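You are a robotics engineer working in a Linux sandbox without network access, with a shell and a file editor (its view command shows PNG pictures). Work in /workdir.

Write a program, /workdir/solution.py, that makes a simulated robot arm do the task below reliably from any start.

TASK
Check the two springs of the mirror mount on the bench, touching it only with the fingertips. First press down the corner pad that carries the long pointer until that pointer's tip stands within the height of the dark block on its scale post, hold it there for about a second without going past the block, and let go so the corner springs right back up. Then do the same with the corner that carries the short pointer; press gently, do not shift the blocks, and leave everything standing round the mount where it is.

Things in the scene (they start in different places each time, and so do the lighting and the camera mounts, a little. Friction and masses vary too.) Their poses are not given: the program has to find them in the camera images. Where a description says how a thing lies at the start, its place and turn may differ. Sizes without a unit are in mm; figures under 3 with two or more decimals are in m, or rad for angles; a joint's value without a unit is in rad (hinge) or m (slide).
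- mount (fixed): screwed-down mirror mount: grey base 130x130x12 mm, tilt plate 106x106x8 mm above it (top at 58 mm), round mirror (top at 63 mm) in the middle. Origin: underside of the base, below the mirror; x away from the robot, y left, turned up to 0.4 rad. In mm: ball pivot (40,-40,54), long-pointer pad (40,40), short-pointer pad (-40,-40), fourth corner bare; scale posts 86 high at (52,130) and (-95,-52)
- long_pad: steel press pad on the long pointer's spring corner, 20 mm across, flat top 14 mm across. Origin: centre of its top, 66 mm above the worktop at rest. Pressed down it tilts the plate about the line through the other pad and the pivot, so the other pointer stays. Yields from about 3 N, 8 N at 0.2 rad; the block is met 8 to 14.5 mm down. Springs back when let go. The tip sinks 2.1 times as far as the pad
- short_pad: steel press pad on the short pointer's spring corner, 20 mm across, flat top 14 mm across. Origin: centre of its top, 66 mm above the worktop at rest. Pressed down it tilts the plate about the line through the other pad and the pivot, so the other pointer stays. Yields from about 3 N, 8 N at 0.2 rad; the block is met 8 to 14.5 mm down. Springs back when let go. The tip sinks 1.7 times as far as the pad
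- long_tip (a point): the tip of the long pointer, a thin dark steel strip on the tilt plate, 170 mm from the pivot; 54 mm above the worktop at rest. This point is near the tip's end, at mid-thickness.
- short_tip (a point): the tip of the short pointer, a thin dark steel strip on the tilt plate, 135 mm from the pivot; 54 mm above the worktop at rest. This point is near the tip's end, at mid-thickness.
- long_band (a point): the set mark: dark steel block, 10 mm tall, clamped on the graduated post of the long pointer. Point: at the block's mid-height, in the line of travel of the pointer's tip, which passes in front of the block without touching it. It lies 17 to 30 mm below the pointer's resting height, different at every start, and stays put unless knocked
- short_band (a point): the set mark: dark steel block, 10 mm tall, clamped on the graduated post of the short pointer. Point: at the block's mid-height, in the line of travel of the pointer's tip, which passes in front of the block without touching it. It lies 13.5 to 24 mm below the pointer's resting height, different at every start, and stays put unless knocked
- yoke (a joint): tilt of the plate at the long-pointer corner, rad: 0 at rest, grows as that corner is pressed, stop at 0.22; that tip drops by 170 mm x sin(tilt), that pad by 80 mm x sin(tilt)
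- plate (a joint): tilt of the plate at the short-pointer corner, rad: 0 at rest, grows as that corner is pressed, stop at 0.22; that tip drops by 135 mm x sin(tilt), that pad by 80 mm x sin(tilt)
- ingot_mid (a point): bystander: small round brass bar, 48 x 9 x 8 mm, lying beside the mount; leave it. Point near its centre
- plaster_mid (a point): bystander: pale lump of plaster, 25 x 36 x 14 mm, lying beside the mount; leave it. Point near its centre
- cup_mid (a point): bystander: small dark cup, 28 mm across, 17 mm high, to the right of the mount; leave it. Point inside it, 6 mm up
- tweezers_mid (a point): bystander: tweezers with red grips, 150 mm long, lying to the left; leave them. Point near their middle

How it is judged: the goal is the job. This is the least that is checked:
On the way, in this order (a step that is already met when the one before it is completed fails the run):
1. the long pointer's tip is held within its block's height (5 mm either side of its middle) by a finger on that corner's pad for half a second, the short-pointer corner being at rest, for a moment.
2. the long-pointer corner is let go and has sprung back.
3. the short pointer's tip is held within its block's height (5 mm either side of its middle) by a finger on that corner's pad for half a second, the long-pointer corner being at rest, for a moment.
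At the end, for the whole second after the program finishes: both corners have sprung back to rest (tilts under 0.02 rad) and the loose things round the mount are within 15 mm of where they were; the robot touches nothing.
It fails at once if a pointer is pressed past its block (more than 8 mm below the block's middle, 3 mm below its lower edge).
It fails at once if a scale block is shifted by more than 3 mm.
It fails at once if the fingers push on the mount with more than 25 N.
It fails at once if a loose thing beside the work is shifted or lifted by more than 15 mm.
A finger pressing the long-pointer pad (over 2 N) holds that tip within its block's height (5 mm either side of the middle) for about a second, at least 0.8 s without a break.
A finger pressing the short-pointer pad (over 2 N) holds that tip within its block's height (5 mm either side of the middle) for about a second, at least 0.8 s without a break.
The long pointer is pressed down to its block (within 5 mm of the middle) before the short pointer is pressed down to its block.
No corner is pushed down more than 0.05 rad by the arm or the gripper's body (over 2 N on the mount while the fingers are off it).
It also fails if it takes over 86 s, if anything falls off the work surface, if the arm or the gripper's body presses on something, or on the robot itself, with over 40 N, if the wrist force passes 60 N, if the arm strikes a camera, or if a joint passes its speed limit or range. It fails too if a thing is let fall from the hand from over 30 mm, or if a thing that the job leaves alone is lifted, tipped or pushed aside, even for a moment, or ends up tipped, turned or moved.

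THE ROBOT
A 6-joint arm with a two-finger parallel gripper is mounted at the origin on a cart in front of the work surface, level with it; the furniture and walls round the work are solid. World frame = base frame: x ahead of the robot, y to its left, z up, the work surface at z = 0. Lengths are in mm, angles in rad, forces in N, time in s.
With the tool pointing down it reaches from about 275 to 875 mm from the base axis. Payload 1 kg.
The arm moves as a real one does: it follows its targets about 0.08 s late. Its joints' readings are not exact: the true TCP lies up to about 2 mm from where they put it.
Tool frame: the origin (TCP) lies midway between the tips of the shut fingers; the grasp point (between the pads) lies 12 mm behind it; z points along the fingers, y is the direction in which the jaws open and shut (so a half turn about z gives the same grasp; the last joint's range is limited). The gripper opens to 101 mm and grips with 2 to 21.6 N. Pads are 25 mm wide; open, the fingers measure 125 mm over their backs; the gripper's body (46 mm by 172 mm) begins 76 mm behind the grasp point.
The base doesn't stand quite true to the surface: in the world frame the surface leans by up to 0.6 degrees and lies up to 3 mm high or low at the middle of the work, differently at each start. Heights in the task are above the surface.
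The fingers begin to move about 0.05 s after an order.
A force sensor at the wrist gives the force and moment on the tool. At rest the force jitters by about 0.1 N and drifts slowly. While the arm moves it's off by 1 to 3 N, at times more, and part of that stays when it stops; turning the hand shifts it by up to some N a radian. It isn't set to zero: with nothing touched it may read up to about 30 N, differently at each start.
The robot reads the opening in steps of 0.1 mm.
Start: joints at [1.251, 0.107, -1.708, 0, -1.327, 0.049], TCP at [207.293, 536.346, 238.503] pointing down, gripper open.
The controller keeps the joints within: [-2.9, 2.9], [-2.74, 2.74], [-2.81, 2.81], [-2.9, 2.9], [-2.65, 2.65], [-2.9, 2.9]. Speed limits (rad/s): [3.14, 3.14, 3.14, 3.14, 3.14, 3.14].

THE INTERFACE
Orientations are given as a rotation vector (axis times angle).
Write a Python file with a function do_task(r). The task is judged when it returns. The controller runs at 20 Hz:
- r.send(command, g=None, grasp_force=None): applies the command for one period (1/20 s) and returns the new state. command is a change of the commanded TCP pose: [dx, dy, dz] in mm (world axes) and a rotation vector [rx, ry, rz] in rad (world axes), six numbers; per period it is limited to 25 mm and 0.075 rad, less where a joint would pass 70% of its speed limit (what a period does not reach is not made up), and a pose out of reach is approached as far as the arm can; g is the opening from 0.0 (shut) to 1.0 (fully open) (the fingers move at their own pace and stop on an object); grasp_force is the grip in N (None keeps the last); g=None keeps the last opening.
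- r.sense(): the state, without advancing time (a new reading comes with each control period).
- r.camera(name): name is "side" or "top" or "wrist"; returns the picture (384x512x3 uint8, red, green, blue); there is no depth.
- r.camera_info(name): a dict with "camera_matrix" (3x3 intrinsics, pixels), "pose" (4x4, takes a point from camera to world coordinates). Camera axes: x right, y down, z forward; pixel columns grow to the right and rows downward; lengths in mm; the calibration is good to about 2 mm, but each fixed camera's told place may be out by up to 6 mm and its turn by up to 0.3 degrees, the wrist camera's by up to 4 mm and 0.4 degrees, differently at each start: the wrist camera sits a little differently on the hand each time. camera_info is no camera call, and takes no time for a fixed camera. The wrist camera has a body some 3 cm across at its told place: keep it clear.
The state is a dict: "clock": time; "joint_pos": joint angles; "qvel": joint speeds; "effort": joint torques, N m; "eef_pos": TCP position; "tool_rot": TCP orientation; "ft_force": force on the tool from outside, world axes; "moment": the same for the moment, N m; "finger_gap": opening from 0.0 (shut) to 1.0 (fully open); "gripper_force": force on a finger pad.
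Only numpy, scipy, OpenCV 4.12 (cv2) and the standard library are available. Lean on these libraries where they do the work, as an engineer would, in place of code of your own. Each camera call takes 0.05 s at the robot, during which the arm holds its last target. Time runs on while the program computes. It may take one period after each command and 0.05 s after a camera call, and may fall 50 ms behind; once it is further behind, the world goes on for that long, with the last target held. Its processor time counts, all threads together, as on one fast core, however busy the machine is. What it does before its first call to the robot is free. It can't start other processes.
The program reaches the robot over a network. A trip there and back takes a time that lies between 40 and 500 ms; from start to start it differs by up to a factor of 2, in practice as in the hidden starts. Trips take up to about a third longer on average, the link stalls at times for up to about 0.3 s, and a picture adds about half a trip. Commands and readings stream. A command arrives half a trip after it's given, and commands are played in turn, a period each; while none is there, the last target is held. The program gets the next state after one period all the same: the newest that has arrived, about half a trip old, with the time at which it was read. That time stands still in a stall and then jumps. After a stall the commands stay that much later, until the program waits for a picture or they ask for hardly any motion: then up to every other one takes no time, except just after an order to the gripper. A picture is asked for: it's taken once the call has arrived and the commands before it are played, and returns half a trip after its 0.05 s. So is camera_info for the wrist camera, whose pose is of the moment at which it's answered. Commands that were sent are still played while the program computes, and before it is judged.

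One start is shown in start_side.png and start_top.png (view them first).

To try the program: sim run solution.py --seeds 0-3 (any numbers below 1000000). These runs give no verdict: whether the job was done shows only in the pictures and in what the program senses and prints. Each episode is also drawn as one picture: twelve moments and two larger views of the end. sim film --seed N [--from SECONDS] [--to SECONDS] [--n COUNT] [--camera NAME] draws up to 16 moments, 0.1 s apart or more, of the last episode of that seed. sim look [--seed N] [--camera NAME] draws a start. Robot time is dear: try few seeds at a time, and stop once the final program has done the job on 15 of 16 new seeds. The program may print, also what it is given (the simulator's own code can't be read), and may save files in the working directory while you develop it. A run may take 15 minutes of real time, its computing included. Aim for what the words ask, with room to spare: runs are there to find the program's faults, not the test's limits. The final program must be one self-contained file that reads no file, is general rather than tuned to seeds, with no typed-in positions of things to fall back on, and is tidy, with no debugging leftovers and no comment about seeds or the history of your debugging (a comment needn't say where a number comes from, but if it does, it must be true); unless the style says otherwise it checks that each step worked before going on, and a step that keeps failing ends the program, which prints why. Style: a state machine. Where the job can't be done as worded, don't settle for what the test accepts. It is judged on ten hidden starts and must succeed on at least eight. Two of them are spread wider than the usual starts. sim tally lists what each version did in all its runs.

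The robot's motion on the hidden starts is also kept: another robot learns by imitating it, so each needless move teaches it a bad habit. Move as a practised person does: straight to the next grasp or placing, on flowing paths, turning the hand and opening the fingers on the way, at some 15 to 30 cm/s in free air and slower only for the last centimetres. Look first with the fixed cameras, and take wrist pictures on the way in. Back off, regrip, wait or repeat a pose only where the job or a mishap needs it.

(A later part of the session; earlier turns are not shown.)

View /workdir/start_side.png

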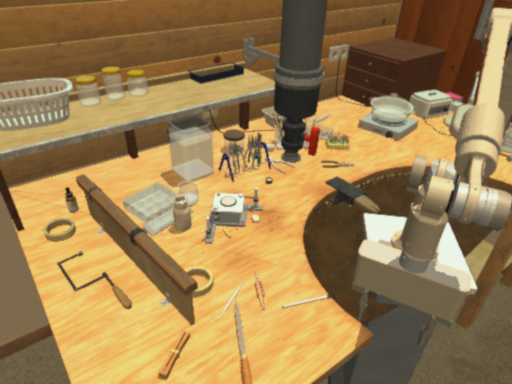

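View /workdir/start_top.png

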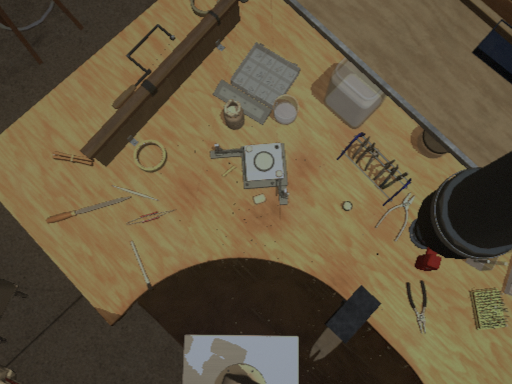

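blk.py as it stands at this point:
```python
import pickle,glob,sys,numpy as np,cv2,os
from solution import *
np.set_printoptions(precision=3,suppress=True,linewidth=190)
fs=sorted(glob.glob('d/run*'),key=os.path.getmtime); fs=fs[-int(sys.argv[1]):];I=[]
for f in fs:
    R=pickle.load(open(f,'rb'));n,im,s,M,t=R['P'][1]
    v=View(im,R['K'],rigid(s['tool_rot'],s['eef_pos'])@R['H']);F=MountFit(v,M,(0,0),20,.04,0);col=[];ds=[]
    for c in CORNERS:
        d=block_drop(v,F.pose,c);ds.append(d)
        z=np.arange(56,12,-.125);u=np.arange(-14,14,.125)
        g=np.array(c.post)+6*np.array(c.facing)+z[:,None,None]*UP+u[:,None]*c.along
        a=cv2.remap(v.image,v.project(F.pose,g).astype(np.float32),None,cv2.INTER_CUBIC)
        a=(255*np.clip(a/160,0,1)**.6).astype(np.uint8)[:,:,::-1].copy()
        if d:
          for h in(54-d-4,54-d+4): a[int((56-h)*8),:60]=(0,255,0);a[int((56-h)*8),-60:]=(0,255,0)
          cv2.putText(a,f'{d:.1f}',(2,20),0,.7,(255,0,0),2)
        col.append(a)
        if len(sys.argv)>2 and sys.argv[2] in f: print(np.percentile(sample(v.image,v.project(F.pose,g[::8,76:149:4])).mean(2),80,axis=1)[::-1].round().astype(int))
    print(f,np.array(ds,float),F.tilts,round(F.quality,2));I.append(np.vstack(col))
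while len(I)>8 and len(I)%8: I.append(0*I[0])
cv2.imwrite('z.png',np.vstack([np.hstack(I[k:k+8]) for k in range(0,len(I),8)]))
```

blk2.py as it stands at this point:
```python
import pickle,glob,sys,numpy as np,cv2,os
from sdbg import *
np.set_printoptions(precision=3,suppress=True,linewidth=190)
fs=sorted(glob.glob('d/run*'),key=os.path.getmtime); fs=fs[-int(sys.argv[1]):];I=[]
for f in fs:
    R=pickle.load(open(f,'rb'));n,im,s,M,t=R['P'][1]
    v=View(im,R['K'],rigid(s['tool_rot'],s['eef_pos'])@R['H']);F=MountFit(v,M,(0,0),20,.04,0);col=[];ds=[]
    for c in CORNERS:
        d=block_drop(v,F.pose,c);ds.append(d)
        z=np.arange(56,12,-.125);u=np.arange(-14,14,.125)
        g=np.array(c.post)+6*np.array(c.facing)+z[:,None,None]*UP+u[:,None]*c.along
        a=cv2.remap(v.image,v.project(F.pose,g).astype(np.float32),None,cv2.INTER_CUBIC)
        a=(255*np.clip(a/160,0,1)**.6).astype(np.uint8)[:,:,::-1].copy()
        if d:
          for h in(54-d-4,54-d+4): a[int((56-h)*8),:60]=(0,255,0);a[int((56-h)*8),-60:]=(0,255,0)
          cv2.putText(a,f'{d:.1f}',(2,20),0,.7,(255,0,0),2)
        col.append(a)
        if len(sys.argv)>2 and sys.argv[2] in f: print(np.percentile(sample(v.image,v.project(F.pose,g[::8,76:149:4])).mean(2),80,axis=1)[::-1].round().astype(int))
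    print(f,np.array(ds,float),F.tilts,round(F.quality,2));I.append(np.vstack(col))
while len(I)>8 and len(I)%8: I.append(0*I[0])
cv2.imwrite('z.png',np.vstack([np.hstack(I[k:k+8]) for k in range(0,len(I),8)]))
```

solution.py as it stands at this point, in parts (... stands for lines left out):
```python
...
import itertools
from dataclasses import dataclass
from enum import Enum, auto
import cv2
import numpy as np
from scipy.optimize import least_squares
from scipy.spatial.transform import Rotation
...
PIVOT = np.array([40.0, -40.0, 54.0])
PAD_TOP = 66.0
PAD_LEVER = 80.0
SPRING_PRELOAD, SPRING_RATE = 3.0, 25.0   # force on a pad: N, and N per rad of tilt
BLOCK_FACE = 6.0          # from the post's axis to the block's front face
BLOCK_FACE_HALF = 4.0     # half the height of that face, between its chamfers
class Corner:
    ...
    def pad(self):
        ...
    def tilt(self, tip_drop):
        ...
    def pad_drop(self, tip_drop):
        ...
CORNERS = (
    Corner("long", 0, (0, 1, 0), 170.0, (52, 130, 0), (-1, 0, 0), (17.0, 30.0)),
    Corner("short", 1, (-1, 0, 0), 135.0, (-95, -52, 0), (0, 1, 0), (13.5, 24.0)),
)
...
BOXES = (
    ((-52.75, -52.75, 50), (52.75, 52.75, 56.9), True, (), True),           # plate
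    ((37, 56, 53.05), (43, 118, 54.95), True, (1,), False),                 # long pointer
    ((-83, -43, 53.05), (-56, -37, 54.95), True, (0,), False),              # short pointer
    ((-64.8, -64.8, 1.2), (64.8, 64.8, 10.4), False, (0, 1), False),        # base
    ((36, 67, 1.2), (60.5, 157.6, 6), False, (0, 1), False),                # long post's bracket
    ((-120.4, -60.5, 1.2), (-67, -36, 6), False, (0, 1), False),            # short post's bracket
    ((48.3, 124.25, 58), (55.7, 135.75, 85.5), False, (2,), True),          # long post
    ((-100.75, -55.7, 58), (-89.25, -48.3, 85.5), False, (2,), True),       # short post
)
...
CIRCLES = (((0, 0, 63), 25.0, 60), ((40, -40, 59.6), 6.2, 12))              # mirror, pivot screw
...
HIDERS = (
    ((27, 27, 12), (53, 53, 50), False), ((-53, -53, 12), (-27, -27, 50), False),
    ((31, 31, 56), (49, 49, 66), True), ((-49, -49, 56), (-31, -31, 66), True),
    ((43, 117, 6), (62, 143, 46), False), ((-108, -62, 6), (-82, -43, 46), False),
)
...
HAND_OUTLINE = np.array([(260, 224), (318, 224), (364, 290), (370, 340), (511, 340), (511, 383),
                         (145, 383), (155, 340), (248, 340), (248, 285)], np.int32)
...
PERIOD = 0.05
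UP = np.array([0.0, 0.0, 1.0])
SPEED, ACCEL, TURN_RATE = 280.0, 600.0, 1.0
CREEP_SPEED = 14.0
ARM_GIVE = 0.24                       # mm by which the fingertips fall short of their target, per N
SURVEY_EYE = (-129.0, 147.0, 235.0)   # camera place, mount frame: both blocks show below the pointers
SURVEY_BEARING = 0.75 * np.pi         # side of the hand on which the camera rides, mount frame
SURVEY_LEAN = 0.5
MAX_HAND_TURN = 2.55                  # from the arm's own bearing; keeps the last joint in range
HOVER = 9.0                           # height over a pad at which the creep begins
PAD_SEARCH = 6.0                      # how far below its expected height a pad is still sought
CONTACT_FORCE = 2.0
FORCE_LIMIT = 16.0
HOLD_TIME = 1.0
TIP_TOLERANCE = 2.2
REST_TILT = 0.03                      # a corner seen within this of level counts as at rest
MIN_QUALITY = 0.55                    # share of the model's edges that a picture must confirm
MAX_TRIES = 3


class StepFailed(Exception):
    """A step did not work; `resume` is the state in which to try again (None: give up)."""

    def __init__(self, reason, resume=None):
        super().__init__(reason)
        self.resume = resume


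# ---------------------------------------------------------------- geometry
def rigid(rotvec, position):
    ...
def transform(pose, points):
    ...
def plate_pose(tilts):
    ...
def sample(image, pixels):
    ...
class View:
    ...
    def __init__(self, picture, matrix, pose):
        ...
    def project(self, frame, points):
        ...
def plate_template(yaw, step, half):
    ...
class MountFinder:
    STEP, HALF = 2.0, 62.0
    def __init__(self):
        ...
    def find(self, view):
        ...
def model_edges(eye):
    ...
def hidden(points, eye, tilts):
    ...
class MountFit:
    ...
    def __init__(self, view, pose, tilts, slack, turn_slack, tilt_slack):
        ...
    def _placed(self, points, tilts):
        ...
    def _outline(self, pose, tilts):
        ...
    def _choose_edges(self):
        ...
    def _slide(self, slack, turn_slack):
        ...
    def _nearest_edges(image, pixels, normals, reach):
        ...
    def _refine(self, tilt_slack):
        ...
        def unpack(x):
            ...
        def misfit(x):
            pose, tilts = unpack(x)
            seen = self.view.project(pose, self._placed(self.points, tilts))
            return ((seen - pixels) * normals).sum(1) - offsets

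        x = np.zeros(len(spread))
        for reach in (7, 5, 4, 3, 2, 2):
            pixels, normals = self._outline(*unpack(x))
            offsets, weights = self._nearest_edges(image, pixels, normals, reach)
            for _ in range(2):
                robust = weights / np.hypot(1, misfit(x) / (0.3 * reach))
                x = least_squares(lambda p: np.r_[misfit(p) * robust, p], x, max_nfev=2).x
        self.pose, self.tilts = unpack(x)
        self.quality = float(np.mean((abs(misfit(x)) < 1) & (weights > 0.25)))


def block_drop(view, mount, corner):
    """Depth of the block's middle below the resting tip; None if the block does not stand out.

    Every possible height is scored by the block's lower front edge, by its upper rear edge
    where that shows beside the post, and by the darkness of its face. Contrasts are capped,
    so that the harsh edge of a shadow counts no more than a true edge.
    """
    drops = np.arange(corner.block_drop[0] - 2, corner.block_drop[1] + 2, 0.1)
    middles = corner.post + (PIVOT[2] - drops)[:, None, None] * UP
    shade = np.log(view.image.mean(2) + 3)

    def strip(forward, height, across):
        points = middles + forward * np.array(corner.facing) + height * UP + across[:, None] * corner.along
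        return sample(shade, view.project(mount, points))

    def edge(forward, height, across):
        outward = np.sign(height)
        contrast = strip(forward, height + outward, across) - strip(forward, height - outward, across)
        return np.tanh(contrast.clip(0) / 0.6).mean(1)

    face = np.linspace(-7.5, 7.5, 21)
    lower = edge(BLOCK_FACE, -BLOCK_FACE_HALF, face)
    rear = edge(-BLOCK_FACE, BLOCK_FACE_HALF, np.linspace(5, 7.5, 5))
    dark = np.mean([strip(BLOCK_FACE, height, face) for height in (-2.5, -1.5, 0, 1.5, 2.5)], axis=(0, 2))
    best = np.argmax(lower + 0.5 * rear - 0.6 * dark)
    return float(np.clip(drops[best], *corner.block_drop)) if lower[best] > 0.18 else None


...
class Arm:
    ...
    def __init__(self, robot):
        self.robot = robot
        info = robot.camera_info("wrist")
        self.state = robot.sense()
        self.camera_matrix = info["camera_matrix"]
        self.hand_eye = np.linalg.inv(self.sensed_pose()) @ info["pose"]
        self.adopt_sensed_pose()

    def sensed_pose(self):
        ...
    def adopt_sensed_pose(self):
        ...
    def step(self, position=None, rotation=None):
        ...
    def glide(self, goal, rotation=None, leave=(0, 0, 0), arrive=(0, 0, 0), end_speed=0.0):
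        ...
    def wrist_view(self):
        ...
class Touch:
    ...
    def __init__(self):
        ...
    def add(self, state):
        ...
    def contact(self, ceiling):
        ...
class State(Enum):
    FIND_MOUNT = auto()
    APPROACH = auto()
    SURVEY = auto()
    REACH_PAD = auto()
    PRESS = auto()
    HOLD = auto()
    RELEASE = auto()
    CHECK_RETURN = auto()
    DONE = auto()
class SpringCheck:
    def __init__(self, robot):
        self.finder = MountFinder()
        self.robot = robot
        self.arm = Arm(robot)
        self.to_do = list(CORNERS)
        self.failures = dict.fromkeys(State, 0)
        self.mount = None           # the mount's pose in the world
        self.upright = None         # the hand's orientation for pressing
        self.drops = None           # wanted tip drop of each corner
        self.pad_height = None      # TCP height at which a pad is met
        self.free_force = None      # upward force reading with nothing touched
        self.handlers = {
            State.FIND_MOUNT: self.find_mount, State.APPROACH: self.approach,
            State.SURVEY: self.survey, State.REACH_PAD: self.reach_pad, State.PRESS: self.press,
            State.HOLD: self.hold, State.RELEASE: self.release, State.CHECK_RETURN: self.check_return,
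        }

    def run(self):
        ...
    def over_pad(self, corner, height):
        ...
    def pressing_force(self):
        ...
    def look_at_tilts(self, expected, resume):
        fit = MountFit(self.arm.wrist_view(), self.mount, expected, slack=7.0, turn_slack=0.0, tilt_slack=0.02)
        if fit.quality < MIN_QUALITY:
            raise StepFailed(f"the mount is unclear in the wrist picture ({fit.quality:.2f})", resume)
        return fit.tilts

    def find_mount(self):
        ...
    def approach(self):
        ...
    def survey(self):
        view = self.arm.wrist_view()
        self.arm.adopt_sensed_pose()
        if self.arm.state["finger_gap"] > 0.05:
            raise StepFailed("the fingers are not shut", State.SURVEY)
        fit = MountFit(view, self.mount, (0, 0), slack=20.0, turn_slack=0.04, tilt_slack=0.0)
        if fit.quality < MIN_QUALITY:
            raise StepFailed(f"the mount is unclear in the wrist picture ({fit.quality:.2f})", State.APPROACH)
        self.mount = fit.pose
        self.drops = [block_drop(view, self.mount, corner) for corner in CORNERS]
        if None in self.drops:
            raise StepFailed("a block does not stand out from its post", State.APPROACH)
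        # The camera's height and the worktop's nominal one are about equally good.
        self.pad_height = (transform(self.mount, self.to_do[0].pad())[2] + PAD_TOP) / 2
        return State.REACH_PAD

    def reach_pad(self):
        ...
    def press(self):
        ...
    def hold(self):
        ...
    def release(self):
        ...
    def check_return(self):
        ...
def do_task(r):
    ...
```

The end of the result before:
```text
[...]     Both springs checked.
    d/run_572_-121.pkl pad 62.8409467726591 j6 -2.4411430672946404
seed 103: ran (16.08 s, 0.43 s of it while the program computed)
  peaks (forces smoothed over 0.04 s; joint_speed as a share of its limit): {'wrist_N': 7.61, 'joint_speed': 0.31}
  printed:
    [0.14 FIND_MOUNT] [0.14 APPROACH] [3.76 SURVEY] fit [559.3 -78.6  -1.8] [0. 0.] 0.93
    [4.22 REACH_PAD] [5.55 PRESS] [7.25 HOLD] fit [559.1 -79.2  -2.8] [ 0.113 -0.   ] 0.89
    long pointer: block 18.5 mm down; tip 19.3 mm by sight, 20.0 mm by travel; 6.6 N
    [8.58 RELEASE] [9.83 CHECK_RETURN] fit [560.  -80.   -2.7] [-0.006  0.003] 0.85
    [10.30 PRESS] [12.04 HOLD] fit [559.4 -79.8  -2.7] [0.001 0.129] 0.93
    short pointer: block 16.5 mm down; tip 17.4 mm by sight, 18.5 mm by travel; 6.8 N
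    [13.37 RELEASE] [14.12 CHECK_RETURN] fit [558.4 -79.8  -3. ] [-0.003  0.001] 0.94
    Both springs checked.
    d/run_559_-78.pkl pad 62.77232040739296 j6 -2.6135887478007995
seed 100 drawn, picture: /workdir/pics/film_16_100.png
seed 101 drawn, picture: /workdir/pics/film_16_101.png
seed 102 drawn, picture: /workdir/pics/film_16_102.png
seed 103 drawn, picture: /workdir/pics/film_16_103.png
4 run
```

```bash
cd /workdir; python3 - <<'E'
s=open('solution.py').read()
def rep(a,b):
    global s
    assert s.count(a)==1,a
    s=s.replace(a,b)
rep('''def block_drop(''','''def fit_mount(view, pose, tilts, **slacks):
    """The best fit; a middling one is tried again from a lower and a higher guess."""
    fits = []
    for lift in (0, -3, 3):
        fits.append(MountFit(view, pose @ rigid((0, 0, 0), lift * UP), tilts, **slacks))
        if fits[-1].quality > GOOD_QUALITY:
            break
    return max(fits, key=lambda fit: fit.quality)


def block_drop(''')
rep("fit = MountFit(self.arm.wrist_view(), self.mount, expected, slack=7.0, turn_slack=0.0, tilt_slack=0.02)","fit = fit_mount(self.arm.wrist_view(), self.mount, expected, slack=7.0, turn_slack=0.0, tilt_slack=0.02)")
rep("fit = MountFit(view, self.mount, (0, 0)","fit = fit_mount(view, self.mount, (0, 0)")
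rep("MIN_QUALITY = 0.55                    # share of the model's edges that a picture must confirm","MIN_QUALITY, GOOD_QUALITY = 0.55, 0.74   # shares of the model's edges that a picture confirms")
rep("        self.robot = robot\n        self.arm","        self.robot = robot\n        self.arm")
open('solution.py','w').write(s)
E
cat > st.py <<'E'
import pickle,glob,numpy as np,os
from solution import *
np.set_printoptions(precision=2,suppress=True,linewidth=190)
rng=np.random.default_rng(1)
for f in sorted(glob.glob('d/run*'),key=os.path.getmtime)[2:]:
    R=pickle.load(open(f,'rb'));n,im,s,M,t=R['P'][1];T=R['F'][0][0]
    v=View(im,R['K'],rigid(s['tool_rot'],s['eef_pos'])@R['H']);o=[]
    for k in range(15):
        F=fit_mount(v,T@rigid(rng.uniform(-1,1,3)*(.012,.012,.055),rng.uniform(-1,1,3)*(13,13,6)),(0,0),slack=20,turn_slack=.04,tilt_slack=0)
        o.append([block_drop(v,F.pose,c) or 0 for c in CORNERS]+[F.quality,np.linalg.norm((F.pose-T)[:3,3])])
    L=R['L'];c=np.array([l[1]['clock'] for l in L]);z=np.array([l[1]['eef_pos'][2] for l in L]);H=[]
    for (n,im,s,_,t) in R['P']:
        if t=='HOLD':
            m=(abs(c-s['clock'])<2.2)&(z<s['eef_pos'][2]+1);H.append(np.ptp(c[m]))
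    p=np.array([l[1]['eef_pos'] for l in L]);vv=np.linalg.norm(p[4:]-p[:-4],axis=1)/np.maximum(c[4:]-c[:-4],.1)
    print(f,np.min(o,0),np.max(o,0),'coarse err',(M-T)[:3,3],'hold',np.array(H),'vmax',vv.max().round())
E
python3 st.py; python3 blk.py 4; sed -n '/^# -* the arm/,$p' solution.py; python3 -m pyflakes solution.py
```

View /workdir/z.png

```text
d/run_553_71.pkl [22.8  15.1   0.81  0.27] [23.1  15.4   0.85  0.57] coarse err [-5.85  8.77 -1.23] hold [1.54 1.54] vmax 274.0
d/run_578_19.pkl [25.1  23.7   0.85  0.2 ] [25.3  24.    0.88  0.39] coarse err [-0.3   2.92 -1.06] hold [1.56 1.51] vmax 278.0
d/run_580_29.pkl [22.   23.7   0.92  0.08] [22.1  23.8   0.93  0.21] coarse err [-8.45  0.74 -0.21] hold [1.24 1.25] vmax 280.0
d/run_489_-121.pkl [29.7  16.5   0.9   0.05] [29.8  16.6   0.92  0.27] coarse err [-1.5  -6.69  1.79] hold [1.3 1.2] vmax 275.0
d/run_572_-121.pkl [29.9  23.1   0.84  0.09] [30.   23.3   0.87  0.4 ] coarse err [3.41 3.74 5.91] hold [1.52 1.58] vmax 279.0
d/run_559_-78.pkl [18.5  16.4   0.91  0.07] [18.5  16.6   0.93  0.33] coarse err [-5.34 10.6   1.78] hold [1.2  1.21] vmax 277.0
d/run_571_-52.pkl [25.4  17.4   0.89  0.11] [25.5  17.6   0.91  0.47] coarse err [-1.89 -1.03 -0.52] hold [1.57 1.54] vmax 280.0
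d/run_574_-56.pkl [24.   24.    0.89  0.06] [24.1  24.    0.91  0.36] coarse err [-6.81 -7.39 -1.02] hold [1.15 1.58] vmax 277.0
d/run_572_-121.pkl [29.9 23.3] [0. 0.] 0.85
d/run_559_-78.pkl [18.5 16.5] [0. 0.] 0.93
d/run_571_-52.pkl [25.5 17.6] [0. 0.] 0.91
d/run_574_-56.pkl [24.1 24. ] [0. 0.] 0.9
# ---------------------------------------------------------------- the arm

class Arm:
    """Streams smooth paths and keeps track of the commanded pose."""

    def __init__(self, robot):
        self.robot = robot
        info = robot.camera_info("wrist")
        self.state = robot.sense()
        self.camera_matrix = info["camera_matrix"]
        self.hand_eye = np.linalg.inv(self.sensed_pose()) @ info["pose"]
        self.adopt_sensed_pose()

    def sensed_pose(self):
        return rigid(self.state["tool_rot"], self.state["eef_pos"])

    def adopt_sensed_pose(self):
        self.position = np.array(self.state["eef_pos"], float)
        self.rotation = Rotation.from_rotvec(self.state["tool_rot"])

    def step(self, position=None, rotation=None):
        """One control period towards a pose (default: stay), with the fingers shut."""
        position = self.position if position is None else position
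        rotation = self.rotation if rotation is None else rotation
        command = np.r_[position - self.position, (rotation * self.rotation.inv()).as_rotvec()]
        self.state = self.robot.send(command, g=0.0)
        self.position, self.rotation = position, rotation

    def glide(self, goal, rotation=None, leave=(0, 0, 0), arrive=(0, 0, 0), end_speed=0.0):
        """Follow a Bezier curve whose inner points lie `leave` off the start, `arrive` off the goal."""
        u = np.linspace(0, 1, 200)[:, None]
        curve = ((1 - u) ** 3 * self.position + 3 * (1 - u) ** 2 * u * (self.position + leave)
                 + 3 * (1 - u) * u ** 2 * (goal + arrive) + u ** 3 * goal)
        arc = np.r_[0, np.linalg.norm(np.diff(curve, axis=0), axis=1).cumsum()] + 1e-9 * u[:, 0]
        start = self.rotation
        turn = np.zeros(3) if rotation is None else (rotation * start.inv()).as_rotvec()
        cruise = max(arc[-1] / SPEED, np.linalg.norm(turn) / TURN_RATE)
        ramp = 0.5 * np.pi * SPEED / ACCEL
        if cruise < ramp:
            cruise = ramp = max(np.sqrt(cruise * ramp), 4 * PERIOD)
        count = int(np.ceil((cruise + ramp) / PERIOD))
        t = (np.arange(count) + 0.5) * PERIOD
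        rise, fall = (np.sin(0.5 * np.pi * np.minimum(s / ramp, 1)) ** 2 for s in (t, t[::-1]))
        pace = rise * fall / (rise * fall).sum()
        tail = end_speed * PERIOD / arc[-1] * (1 - fall)
        for share, turned in zip((pace * (1 - tail.sum()) + tail).cumsum(), pace.cumsum()):
            self.step(np.array([np.interp(share * arc[-1], arc, c) for c in curve.T]),
                      Rotation.from_rotvec(turned * turn) * start)

    def wrist_view(self):
        picture = self.robot.camera("wrist")
        self.state = self.robot.sense()
        return View(picture, self.camera_matrix, self.sensed_pose() @ self.hand_eye)


class Touch:
    """Upward force against height during one descent, and the height at which it stepped up."""

    def __init__(self):
        self.clocks, self.heights, self.forces = [], [], []

    def add(self, state):
        if not self.clocks or state["clock"] > self.clocks[-1]:
            self.clocks.append(state["clock"])
            self.heights.append(state["eef_pos"][2])
            self.forces.append(state["ft_force"][2])

    def contact(self, ceiling):
        """(pad height, force reading in free air) once the force has stepped up below `ceiling`."""
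        heights, forces = np.array(self.heights), np.array(self.forces)
        for k in np.flatnonzero(heights < ceiling):
            before = forces[:k][heights[:k] > heights[k] + 1.0][-8:]
            if len(before) == 0:
                continue
            free = np.median(before)
            if forces[k:].min() > free + CONTACT_FORCE:
                return np.interp(free + CONTACT_FORCE, forces[k - 1:k + 1], heights[k - 1:k + 1]), free
        return None


# ---------------------------------------------------------------- the job

class State(Enum):
    FIND_MOUNT = auto()
    APPROACH = auto()
    SURVEY = auto()
    REACH_PAD = auto()
    PRESS = auto()
    HOLD = auto()
    RELEASE = auto()
    CHECK_RETURN = auto()
    DONE = auto()


class SpringCheck:
    def __init__(self, robot):
        self.finder = MountFinder()
        self.robot = robot
        self.arm = Arm(robot)
        self.to_do = list(CORNERS)
        self.failures = dict.fromkeys(State, 0)
        self.mount = None           # the mount's pose in the world
        self.upright = None         # the hand's orientation for pressing
        self.drops = None           # wanted tip drop of each corner
        self.pad_height = None      # TCP height at which a pad is met
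        self.free_force = None      # upward force reading with nothing touched
        self.handlers = {
            State.FIND_MOUNT: self.find_mount, State.APPROACH: self.approach,
            State.SURVEY: self.survey, State.REACH_PAD: self.reach_pad, State.PRESS: self.press,
            State.HOLD: self.hold, State.RELEASE: self.release, State.CHECK_RETURN: self.check_return,
        }

    def run(self):
        state = State.FIND_MOUNT
        while state is not State.DONE:
            try:
                state = self.handlers[state]()
            except StepFailed as failure:
                print(f"{state.name} failed: {failure}")
                self.failures[state] += 1
                give_up = failure.resume is None or self.failures[state] >= MAX_TRIES
                if state in (State.PRESS, State.HOLD) and (give_up or failure.resume is not state):
                    self.arm.glide(self.arm.position + 40 * UP)
                if give_up:
                    print(f"Giving up in {state.name}: the springs are not both checked.")
                    return
                state = failure.resume
        print("Both springs checked.")

    def over_pad(self, corner, height):
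        return np.r_[transform(self.mount, corner.pad())[:2], self.pad_height + height]

    def pressing_force(self):
        return self.arm.state["ft_force"][2] - self.free_force

    def look_at_tilts(self, expected, resume):
        fit = fit_mount(self.arm.wrist_view(), self.mount, expected, slack=7.0, turn_slack=0.0, tilt_slack=0.02)
        if fit.quality < MIN_QUALITY:
            raise StepFailed(f"the mount is unclear in the wrist picture ({fit.quality:.2f})", resume)
        return fit.tilts

    def find_mount(self):
        info = self.robot.camera_info("top")
        self.mount, score = self.finder.find(View(self.robot.camera("top"), info["camera_matrix"], info["pose"]))
        if score < 0.55:
            raise StepFailed(f"no mount in the top picture (match {score:.2f})", State.FIND_MOUNT)
        return State.APPROACH

    def approach(self):
        """Swing in with the hand leaning, so that the camera sees both blocks from the side."""
        x, y = self.mount[:2, 3]
        bearing = np.arctan2(self.mount[1, 0], self.mount[0, 0]) + SURVEY_BEARING
        hand_yaw = min(bearing, np.arctan2(y, x) + MAX_HAND_TURN)
        self.upright = Rotation.from_euler("xz", (np.pi, hand_yaw))
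        leaning = Rotation.from_rotvec(SURVEY_LEAN * np.array([-np.sin(bearing), np.cos(bearing), 0])) * self.upright
        eye = transform(self.mount, SURVEY_EYE) + 15 * self.failures[State.SURVEY] * UP
        goal = eye - leaning.apply(self.arm.hand_eye[:3, 3])
        way = goal - self.arm.position
        self.arm.glide(goal, leaning, leave=way * (0.4, 0.4, 0))
        return State.SURVEY

    def survey(self):
        view = self.arm.wrist_view()
        self.arm.adopt_sensed_pose()
        if self.arm.state["finger_gap"] > 0.05:
            raise StepFailed("the fingers are not shut", State.SURVEY)
        fit = fit_mount(view, self.mount, (0, 0), slack=20.0, turn_slack=0.04, tilt_slack=0.0)
        if fit.quality < MIN_QUALITY:
            raise StepFailed(f"the mount is unclear in the wrist picture ({fit.quality:.2f})", State.APPROACH)
        self.mount = fit.pose
        self.drops = [block_drop(view, self.mount, corner) for corner in CORNERS]
        if None in self.drops:
            raise StepFailed("a block does not stand out from its post", State.APPROACH)
        # The camera's height and the worktop's nominal one are about equally good.
        self.pad_height = (transform(self.mount, self.to_do[0].pad())[2] + PAD_TOP) / 2
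        return State.REACH_PAD

    def reach_pad(self):
        goal = self.over_pad(self.to_do[0], HOVER)
        self.arm.glide(goal, self.upright, arrive=0.5 * (self.arm.position[2] - goal[2]) * UP,
                       end_speed=CREEP_SPEED)
        return State.PRESS

    def press(self):
        """Creep down through the first touch to the depth that brings the tip to its block.

        Readings come late, so until the touch is felt the target never leads the last
        height known to be free by more than that depth: no delay can cause an overshoot.
        """
        corner, arm = self.to_do[0], self.arm
        drop = self.drops[corner.index]
        travel = corner.pad_drop(drop) + ARM_GIVE * (SPRING_PRELOAD + SPRING_RATE * corner.tilt(drop))
        ceiling = arm.position[2] - 1.0
        touch, speed = Touch(), CREEP_SPEED
        for _ in range(int(10 / PERIOD)):
            touch.add(arm.state)
            felt = touch.contact(ceiling)
            if felt:
                floor, self.free_force = felt[0] - travel, felt[1]
                if self.pressing_force() > FORCE_LIMIT:
                    raise StepFailed(f"the {corner.name} corner does not yield", State.APPROACH)
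                if abs(arm.position[2] - floor) < 0.05:
                    self.pad_height = felt[0]
                    return State.HOLD
            elif touch.heights[-1] < self.pad_height - PAD_SEARCH:
                raise StepFailed(f"no touch on the {corner.name} pad", State.APPROACH)
            else:
                floor = min(touch.heights[-1], ceiling) - travel + 1.0
            left = arm.position[2] - floor
            speed = np.clip(left / (2 * PERIOD), -CREEP_SPEED, min(CREEP_SPEED, speed + 4))
            arm.step(arm.position - speed * PERIOD * UP)
        raise StepFailed(f"the {corner.name} press did not settle", State.APPROACH)

    def hold(self):
        """Stay down for a second; meanwhile check by force and by sight that the tip is at its block."""
        corner, arm = self.to_do[0], self.arm
        drop = self.drops[corner.index]
        expected = np.zeros(2)
        expected[corner.index] = corner.tilt(drop)
        arm.step()
        tilts = self.look_at_tilts(expected, State.HOLD)
        since = arm.state["clock"] - 4 * PERIOD
        seen = corner.length * np.sin(tilts[corner.index])
        felt = (self.pad_height - arm.state["eef_pos"][2]) * corner.length / PAD_LEVER
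        print(f"{corner.name} pointer: block {drop:.1f} mm down; tip {seen:.1f} mm by sight, "
              f"{felt:.1f} mm by travel; {self.pressing_force():.1f} N")
        if abs(seen - felt) > 3 * TIP_TOLERANCE or abs(tilts[1 - corner.index]) > REST_TILT:
            raise StepFailed(f"the {corner.name} corner does not follow the fingers", State.APPROACH)
        too_deep = (seen + felt) / 2 - drop
        if abs(too_deep) > TIP_TOLERANCE:
            arm.glide(arm.position + corner.pad_drop(np.clip(too_deep, -3, 3)) * UP)
            raise StepFailed(f"the {corner.name} tip is off its block's middle", State.HOLD)
        while arm.state["clock"] < since + HOLD_TIME:
            if not CONTACT_FORCE < self.pressing_force() < FORCE_LIMIT:
                raise StepFailed(f"the force on the {corner.name} pad is wrong", State.APPROACH)
            arm.step()
        return State.RELEASE

    def release(self):
        """Lift straight off the pad, and carry on in an arc to the next one if there is one."""
        corner = self.to_do.pop(0)
        self.failures = dict.fromkeys(State, 0)
        if self.to_do:
            self.arm.glide(self.over_pad(self.to_do[0], HOVER), leave=60 * UP, arrive=30 * UP)
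        else:
            self.arm.glide(self.over_pad(corner, 40.0))
        return State.CHECK_RETURN

    def check_return(self):
        tilts = self.look_at_tilts((0, 0), State.CHECK_RETURN)
        if abs(tilts).max() > REST_TILT:
            raise StepFailed(f"the plate has not sprung back (tilts {tilts.round(3)})", State.CHECK_RETURN)
        return State.PRESS if self.to_do else State.DONE


def do_task(r):
    SpringCheck(r).run()
```

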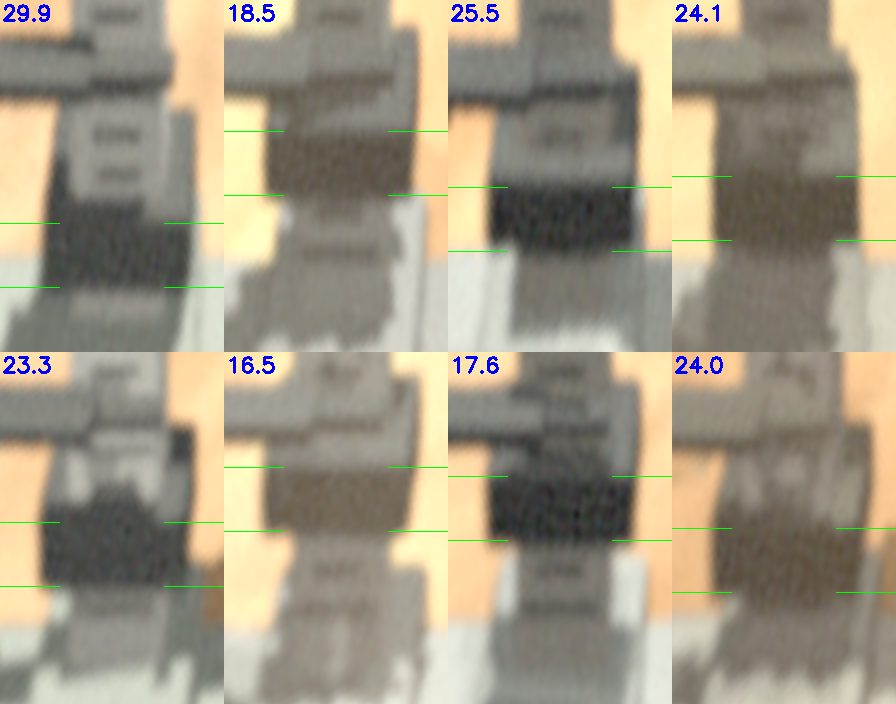

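```bash
cd /workdir; python3 - <<'E'
s=open('solution.py').read()
def rep(a,b):
    global s
    assert s.count(a)==1,a
    s=s.replace(a,b)
rep("float(np.clip(drops[best], *corner.block_drop)) if lower[best] > 0.18","float(drops[best]) if lower[best] > 0.15")
rep("in which to try again (None: give up).","in which to try again.")
rep("reason, resume=None)","reason, resume)")
rep("failure.resume is None or self.failures","self.failures")
rep(".cumsum()] + 1e-9 * u[:, 0]",".cumsum()]")
rep("        cruise = max(arc","        # Speed rises and falls as sin^2; `tail` keeps the end speed up, for flowing into a creep.\n        cruise = max(arc")
rep('''        since = arm.state["clock"] - 4 * PERIOD
''','''        since = arm.state["clock"] - 0.25   # the tip entered its band while the press eased in
''')
rep("if score < 0.55:","if score < MIN_MATCH:")
rep("MAX_TRIES = 3","MIN_MATCH = 0.55                      # correlation of the plate's template with the top picture\nMAX_TRIES = 3")
rep('''        for _ in range(2):''','''        for _ in range(2):''') if 0 else None
open('solution.py','w').write(s)
E
sed 's/    return float(drops\[best\]) if/    print(f"   lower {lower[best]:.2f} drop {drops[best]:.1f}")\n&/' solution.py > sdbg.py; python3 blk2.py 4; sim run solution.py --seeds 200-205
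```

```text
   lower 0.76 drop 29.9
   lower 0.78 drop 23.3
d/run_572_-121.pkl [29.9 23.3] [0. 0.] 0.85
   lower 0.58 drop 18.5
   lower 0.60 drop 16.5
d/run_559_-78.pkl [18.5 16.5] [0. 0.] 0.93
   lower 0.82 drop 25.5
   lower 0.88 drop 17.6
d/run_571_-52.pkl [25.5 17.6] [0. 0.] 0.91
   lower 0.41 drop 24.1
   lower 0.36 drop 24.1
d/run_574_-56.pkl [24.1 24.1] [0. 0.] 0.9
seed 200: ran (15.6 s, 0.46 s of it while the program computed)
  peaks (forces smoothed over 0.04 s; joint_speed as a share of its limit): {'wrist_N': 7.39, 'joint_speed': 0.31}
  printed:
    long pointer: block 18.5 mm down; tip 18.1 mm by sight, 17.9 mm by travel; 6.0 N
    short pointer: block 15.2 mm down; tip 15.1 mm by sight, 16.1 mm by travel; 6.7 N
    Both springs checked.
seed 201: ran (16.0 s, 0.38 s of it while the program computed)
  peaks (forces smoothed over 0.04 s; joint_speed as a share of its limit): {'wrist_N': 7.47, 'joint_speed': 0.33}
  printed:
    long pointer: block 20.4 mm down; tip 20.6 mm by sight, 21.0 mm by travel; 6.7 N
    short pointer: block 14.7 mm down; tip 15.7 mm by sight, 16.4 mm by travel; 6.4 N
    Both springs checked.
seed 202: ran (15.72 s, 0.38 s of it while the program computed)
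  peaks (forces smoothed over 0.04 s; joint_speed as a share of its limit): {'wrist_N': 7.62, 'joint_speed': 0.33}
  printed:
    long pointer: block 23.4 mm down; tip 23.7 mm by sight, 23.8 mm by travel; 7.2 N
    short pointer: block 15.4 mm down; tip 16.8 mm by sight, 17.0 mm by travel; 6.8 N
    Both springs checked.
seed 203: ran (17.23 s, 0.45 s of it while the program computed)
  peaks (forces smoothed over 0.04 s; joint_speed as a share of its limit): {'wrist_N': 8.16, 'joint_speed': 0.31}
  printed:
    long pointer: block 29.7 mm down; tip 27.1 mm by sight, 26.9 mm by travel; 7.5 N
    HOLD failed: the long tip is off its block's middle
    long pointer: block 29.7 mm down; tip 29.1 mm by sight, 29.1 mm by travel; 7.8 N
    short pointer: block 18.7 mm down; tip 17.6 mm by sight, 18.9 mm by travel; 7.1 N
    Both springs checked.
seed 204: ran (15.33 s, 0.34 s of it while the program computed)
  peaks (forces smoothed over 0.04 s; joint_speed as a share of its limit): {'wrist_N': 8.11, 'joint_speed': 0.31}
  printed:
    long pointer: block 20.3 mm down; tip 19.3 mm by sight, 19.5 mm by travel; 6.2 N
    short pointer: block 19.1 mm down; tip 19.3 mm by sight, 19.7 mm by travel; 7.1 N
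    Both springs checked.
seed 205: ran (15.52 s, 0.33 s of it while the program computed)
  peaks (forces smoothed over 0.04 s; joint_speed as a share of its limit): {'wrist_N': 7.95, 'joint_speed': 0.3}
  printed:
    long pointer: block 29.4 mm down; tip 27.0 mm by sight, 27.5 mm by travel; 7.5 N
    short pointer: block 17.9 mm down; tip 18.2 mm by sight, 18.3 mm by travel; 7.0 N
    Both springs checked.
seed 200 drawn, picture: /workdir/pics/film_22_200.png
seed 201 drawn, picture: /workdir/pics/film_22_201.png
seed 202 drawn, picture: /workdir/pics/film_22_202.png
seed 203 drawn, picture: /workdir/pics/film_22_203.png
seed 204 drawn, picture: /workdir/pics/film_22_204.png
seed 205 drawn, picture: /workdir/pics/film_22_205.png
6 run
```

```bash
cd /workdir; sim run solution.py --seeds 206-210 | grep -v drawn; sim run solution.py --seeds 211-215 | grep -v drawn; sim film --seed 205 --from 3.5 --to 14.5 --n 12 --camera wrist; sim tally
```

```text
seed 206: ran (16.41 s, 0.48 s of it while the program computed)
  peaks (forces smoothed over 0.04 s; joint_speed as a share of its limit): {'wrist_N': 8.73, 'joint_speed': 0.33}
  printed:
    long pointer: block 25.0 mm down; tip 24.8 mm by sight, 24.6 mm by travel; 7.1 N
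    short pointer: block 22.3 mm down; tip 22.6 mm by sight, 23.2 mm by travel; 7.6 N
    Both springs checked.
seed 207: ran (15.34 s, 0.5 s of it while the program computed)
  peaks (forces smoothed over 0.04 s; joint_speed as a share of its limit): {'wrist_N': 7.27, 'joint_speed': 0.33}
  printed:
    long pointer: block 21.8 mm down; tip 22.2 mm by sight, 22.5 mm by travel; 7.0 N
    short pointer: block 13.7 mm down; tip 15.1 mm by sight, 15.5 mm by travel; 6.6 N
    Both springs checked.
seed 208: ran (16.23 s, 0.62 s of it while the program computed)
  peaks (forces smoothed over 0.04 s; joint_speed as a share of its limit): {'wrist_N': 8.24, 'joint_speed': 0.29}
  printed:
    long pointer: block 26.9 mm down; tip 24.2 mm by sight, 25.4 mm by travel; 7.3 N
    short pointer: block 22.0 mm down; tip 21.2 mm by sight, 22.2 mm by travel; 7.2 N
    Both springs checked.
seed 209: ran (15.29 s, 0.51 s of it while the program computed)
  peaks (forces smoothed over 0.04 s; joint_speed as a share of its limit): {'wrist_N': 8.51, 'joint_speed': 0.29}
  printed:
    long pointer: block 22.6 mm down; tip 21.0 mm by sight, 21.4 mm by travel; 6.7 N
    short pointer: block 21.9 mm down; tip 22.0 mm by sight, 22.1 mm by travel; 7.4 N
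    Both springs checked.
seed 210: ran (15.27 s, 0.35 s of it while the program computed)
  peaks (forces smoothed over 0.04 s; joint_speed as a share of its limit): {'wrist_N': 8.47, 'joint_speed': 0.31}
  printed:
    long pointer: block 17.6 mm down; tip 18.5 mm by sight, 19.1 mm by travel; 6.4 N
    short pointer: block 21.0 mm down; tip 22.0 mm by sight, 23.1 mm by travel; 7.4 N
    Both springs checked.
5 run
seed 211: ran (15.86 s, 0.53 s of it while the program computed)
  peaks (forces smoothed over 0.04 s; joint_speed as a share of its limit): {'wrist_N': 8.45, 'joint_speed': 0.29}
  printed:
    long pointer: block 18.9 mm down; tip 18.2 mm by sight, 18.4 mm by travel; 6.2 N
    short pointer: block 21.9 mm down; tip 21.8 mm by sight, 21.6 mm by travel; 7.6 N
    Both springs checked.
seed 212: ran (15.52 s, 0.46 s of it while the program computed)
  peaks (forces smoothed over 0.04 s; joint_speed as a share of its limit): {'wrist_N': 8.06, 'joint_speed': 0.3}
  printed:
    long pointer: block 27.7 mm down; tip 27.5 mm by sight, 27.8 mm by travel; 7.7 N
    short pointer: block 19.1 mm down; tip 20.1 mm by sight, 20.4 mm by travel; 7.0 N
    Both springs checked.
seed 213: ran (16.8 s, 0.36 s of it while the program computed)
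  peaks (forces smoothed over 0.04 s; joint_speed as a share of its limit): {'wrist_N': 8.07, 'joint_speed': 0.31}
  printed:
    long pointer: block 30.1 mm down; tip 28.1 mm by sight, 27.8 mm by travel; 7.8 N
    short pointer: block 17.5 mm down; tip 17.3 mm by sight, 17.9 mm by travel; 6.8 N
    Both springs checked.
seed 214: ran (15.33 s, 0.53 s of it while the program computed)
  peaks (forces smoothed over 0.04 s; joint_speed as a share of its limit): {'wrist_N': 7.96, 'joint_speed': 0.32}
  printed:
    long pointer: block 26.3 mm down; tip 26.0 mm by sight, 25.7 mm by travel; 7.4 N
    short pointer: block 15.0 mm down; tip 15.1 mm by sight, 16.0 mm by travel; 6.4 N
    Both springs checked.
seed 215: ran (15.44 s, 0.34 s of it while the program computed)
  peaks (forces smoothed over 0.04 s; joint_speed as a share of its limit): {'wrist_N': 8.89, 'joint_speed': 0.29}
  printed:
    long pointer: block 27.5 mm down; tip 26.4 mm by sight, 26.5 mm by travel; 7.6 N
    short pointer: block 23.8 mm down; tip 23.0 mm by sight, 23.8 mm by travel; 7.9 N
    Both springs checked.
5 run
picture: /workdir/pics/part_0_205.png
version 1, probe.py: 1 runs, on seeds 0; peak wrist force 0 N, highest fall 0 mm, largest shift of a thing to be left alone 0 mm
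version 2, probe.py: 1 runs, on seeds 0; peak wrist force 2 N, highest fall 0 mm, largest shift of a thing to be left alone 0 mm
version 3, probe.py: 4 runs, on seeds 1-4; peak wrist force 1 N, highest fall 0 mm, largest shift of a thing to be left alone 0 mm
version 4, dev.py: 2 runs, on seeds 0-1; peak wrist force 8 N, highest fall 0 mm, largest shift of a thing to be left alone 0 mm
version 5, dev.py: 4 runs, on seeds 1-4; peak wrist force 9 N, highest fall 0 mm, largest shift of a thing to be left alone 0 mm
version 6, dev.py: 4 runs, on seeds 100-103; peak wrist force 9 N, highest fall 0 mm, largest shift of a thing to be left alone 0 mm
version 7, solution.py as it stands: 16 runs, on seeds 200-215; peak wrist force 9 N, highest fall 0 mm, largest shift of a thing to be left alone 0 mm
```

View /workdir/pics/part_0_205.png

```bash
cd /workdir; mkdir -p scratch; mv d V.pkl o?.png p_*.png z.png wrap.txt ba.py blk*.py coarse.py dbg.py dev.py meas.py off.py probe.py rect.py sdbg.py st.py tl.py tr.py scratch/; rm -rf __pycache__; ls; grep -nE "open\(|pickle|seed" solution.py; wc -l solution.py
```

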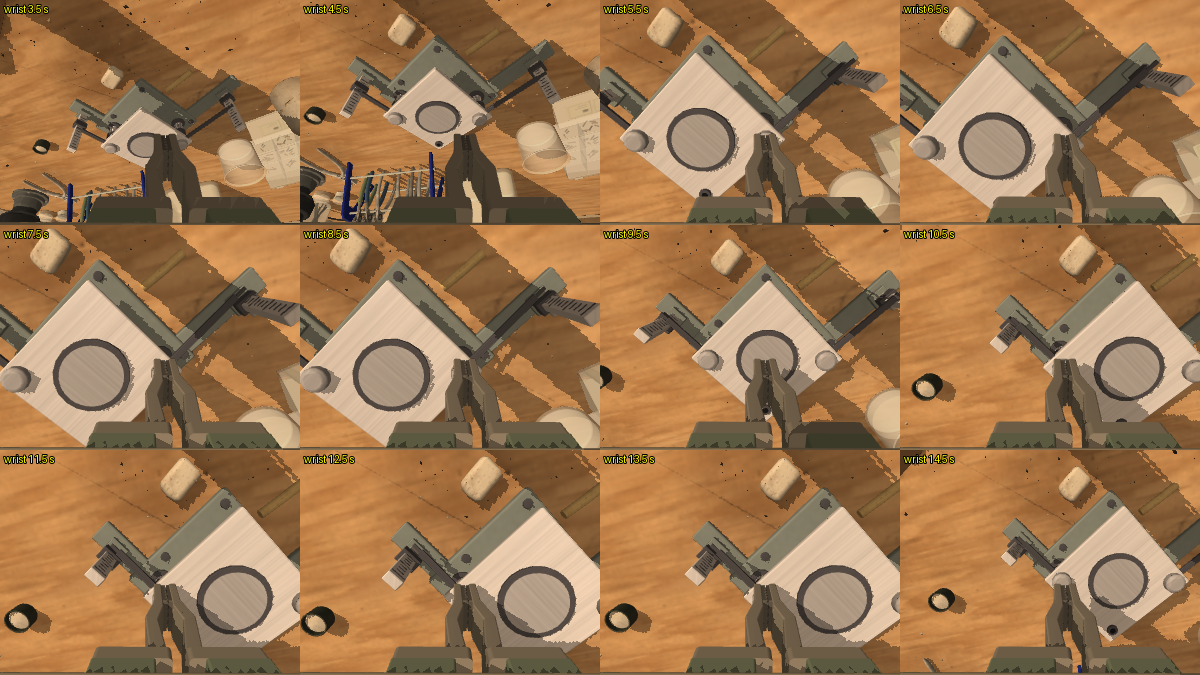

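```text
pics
scratch
solution.py
start_side.png
start_top.png
606 solution.py
```

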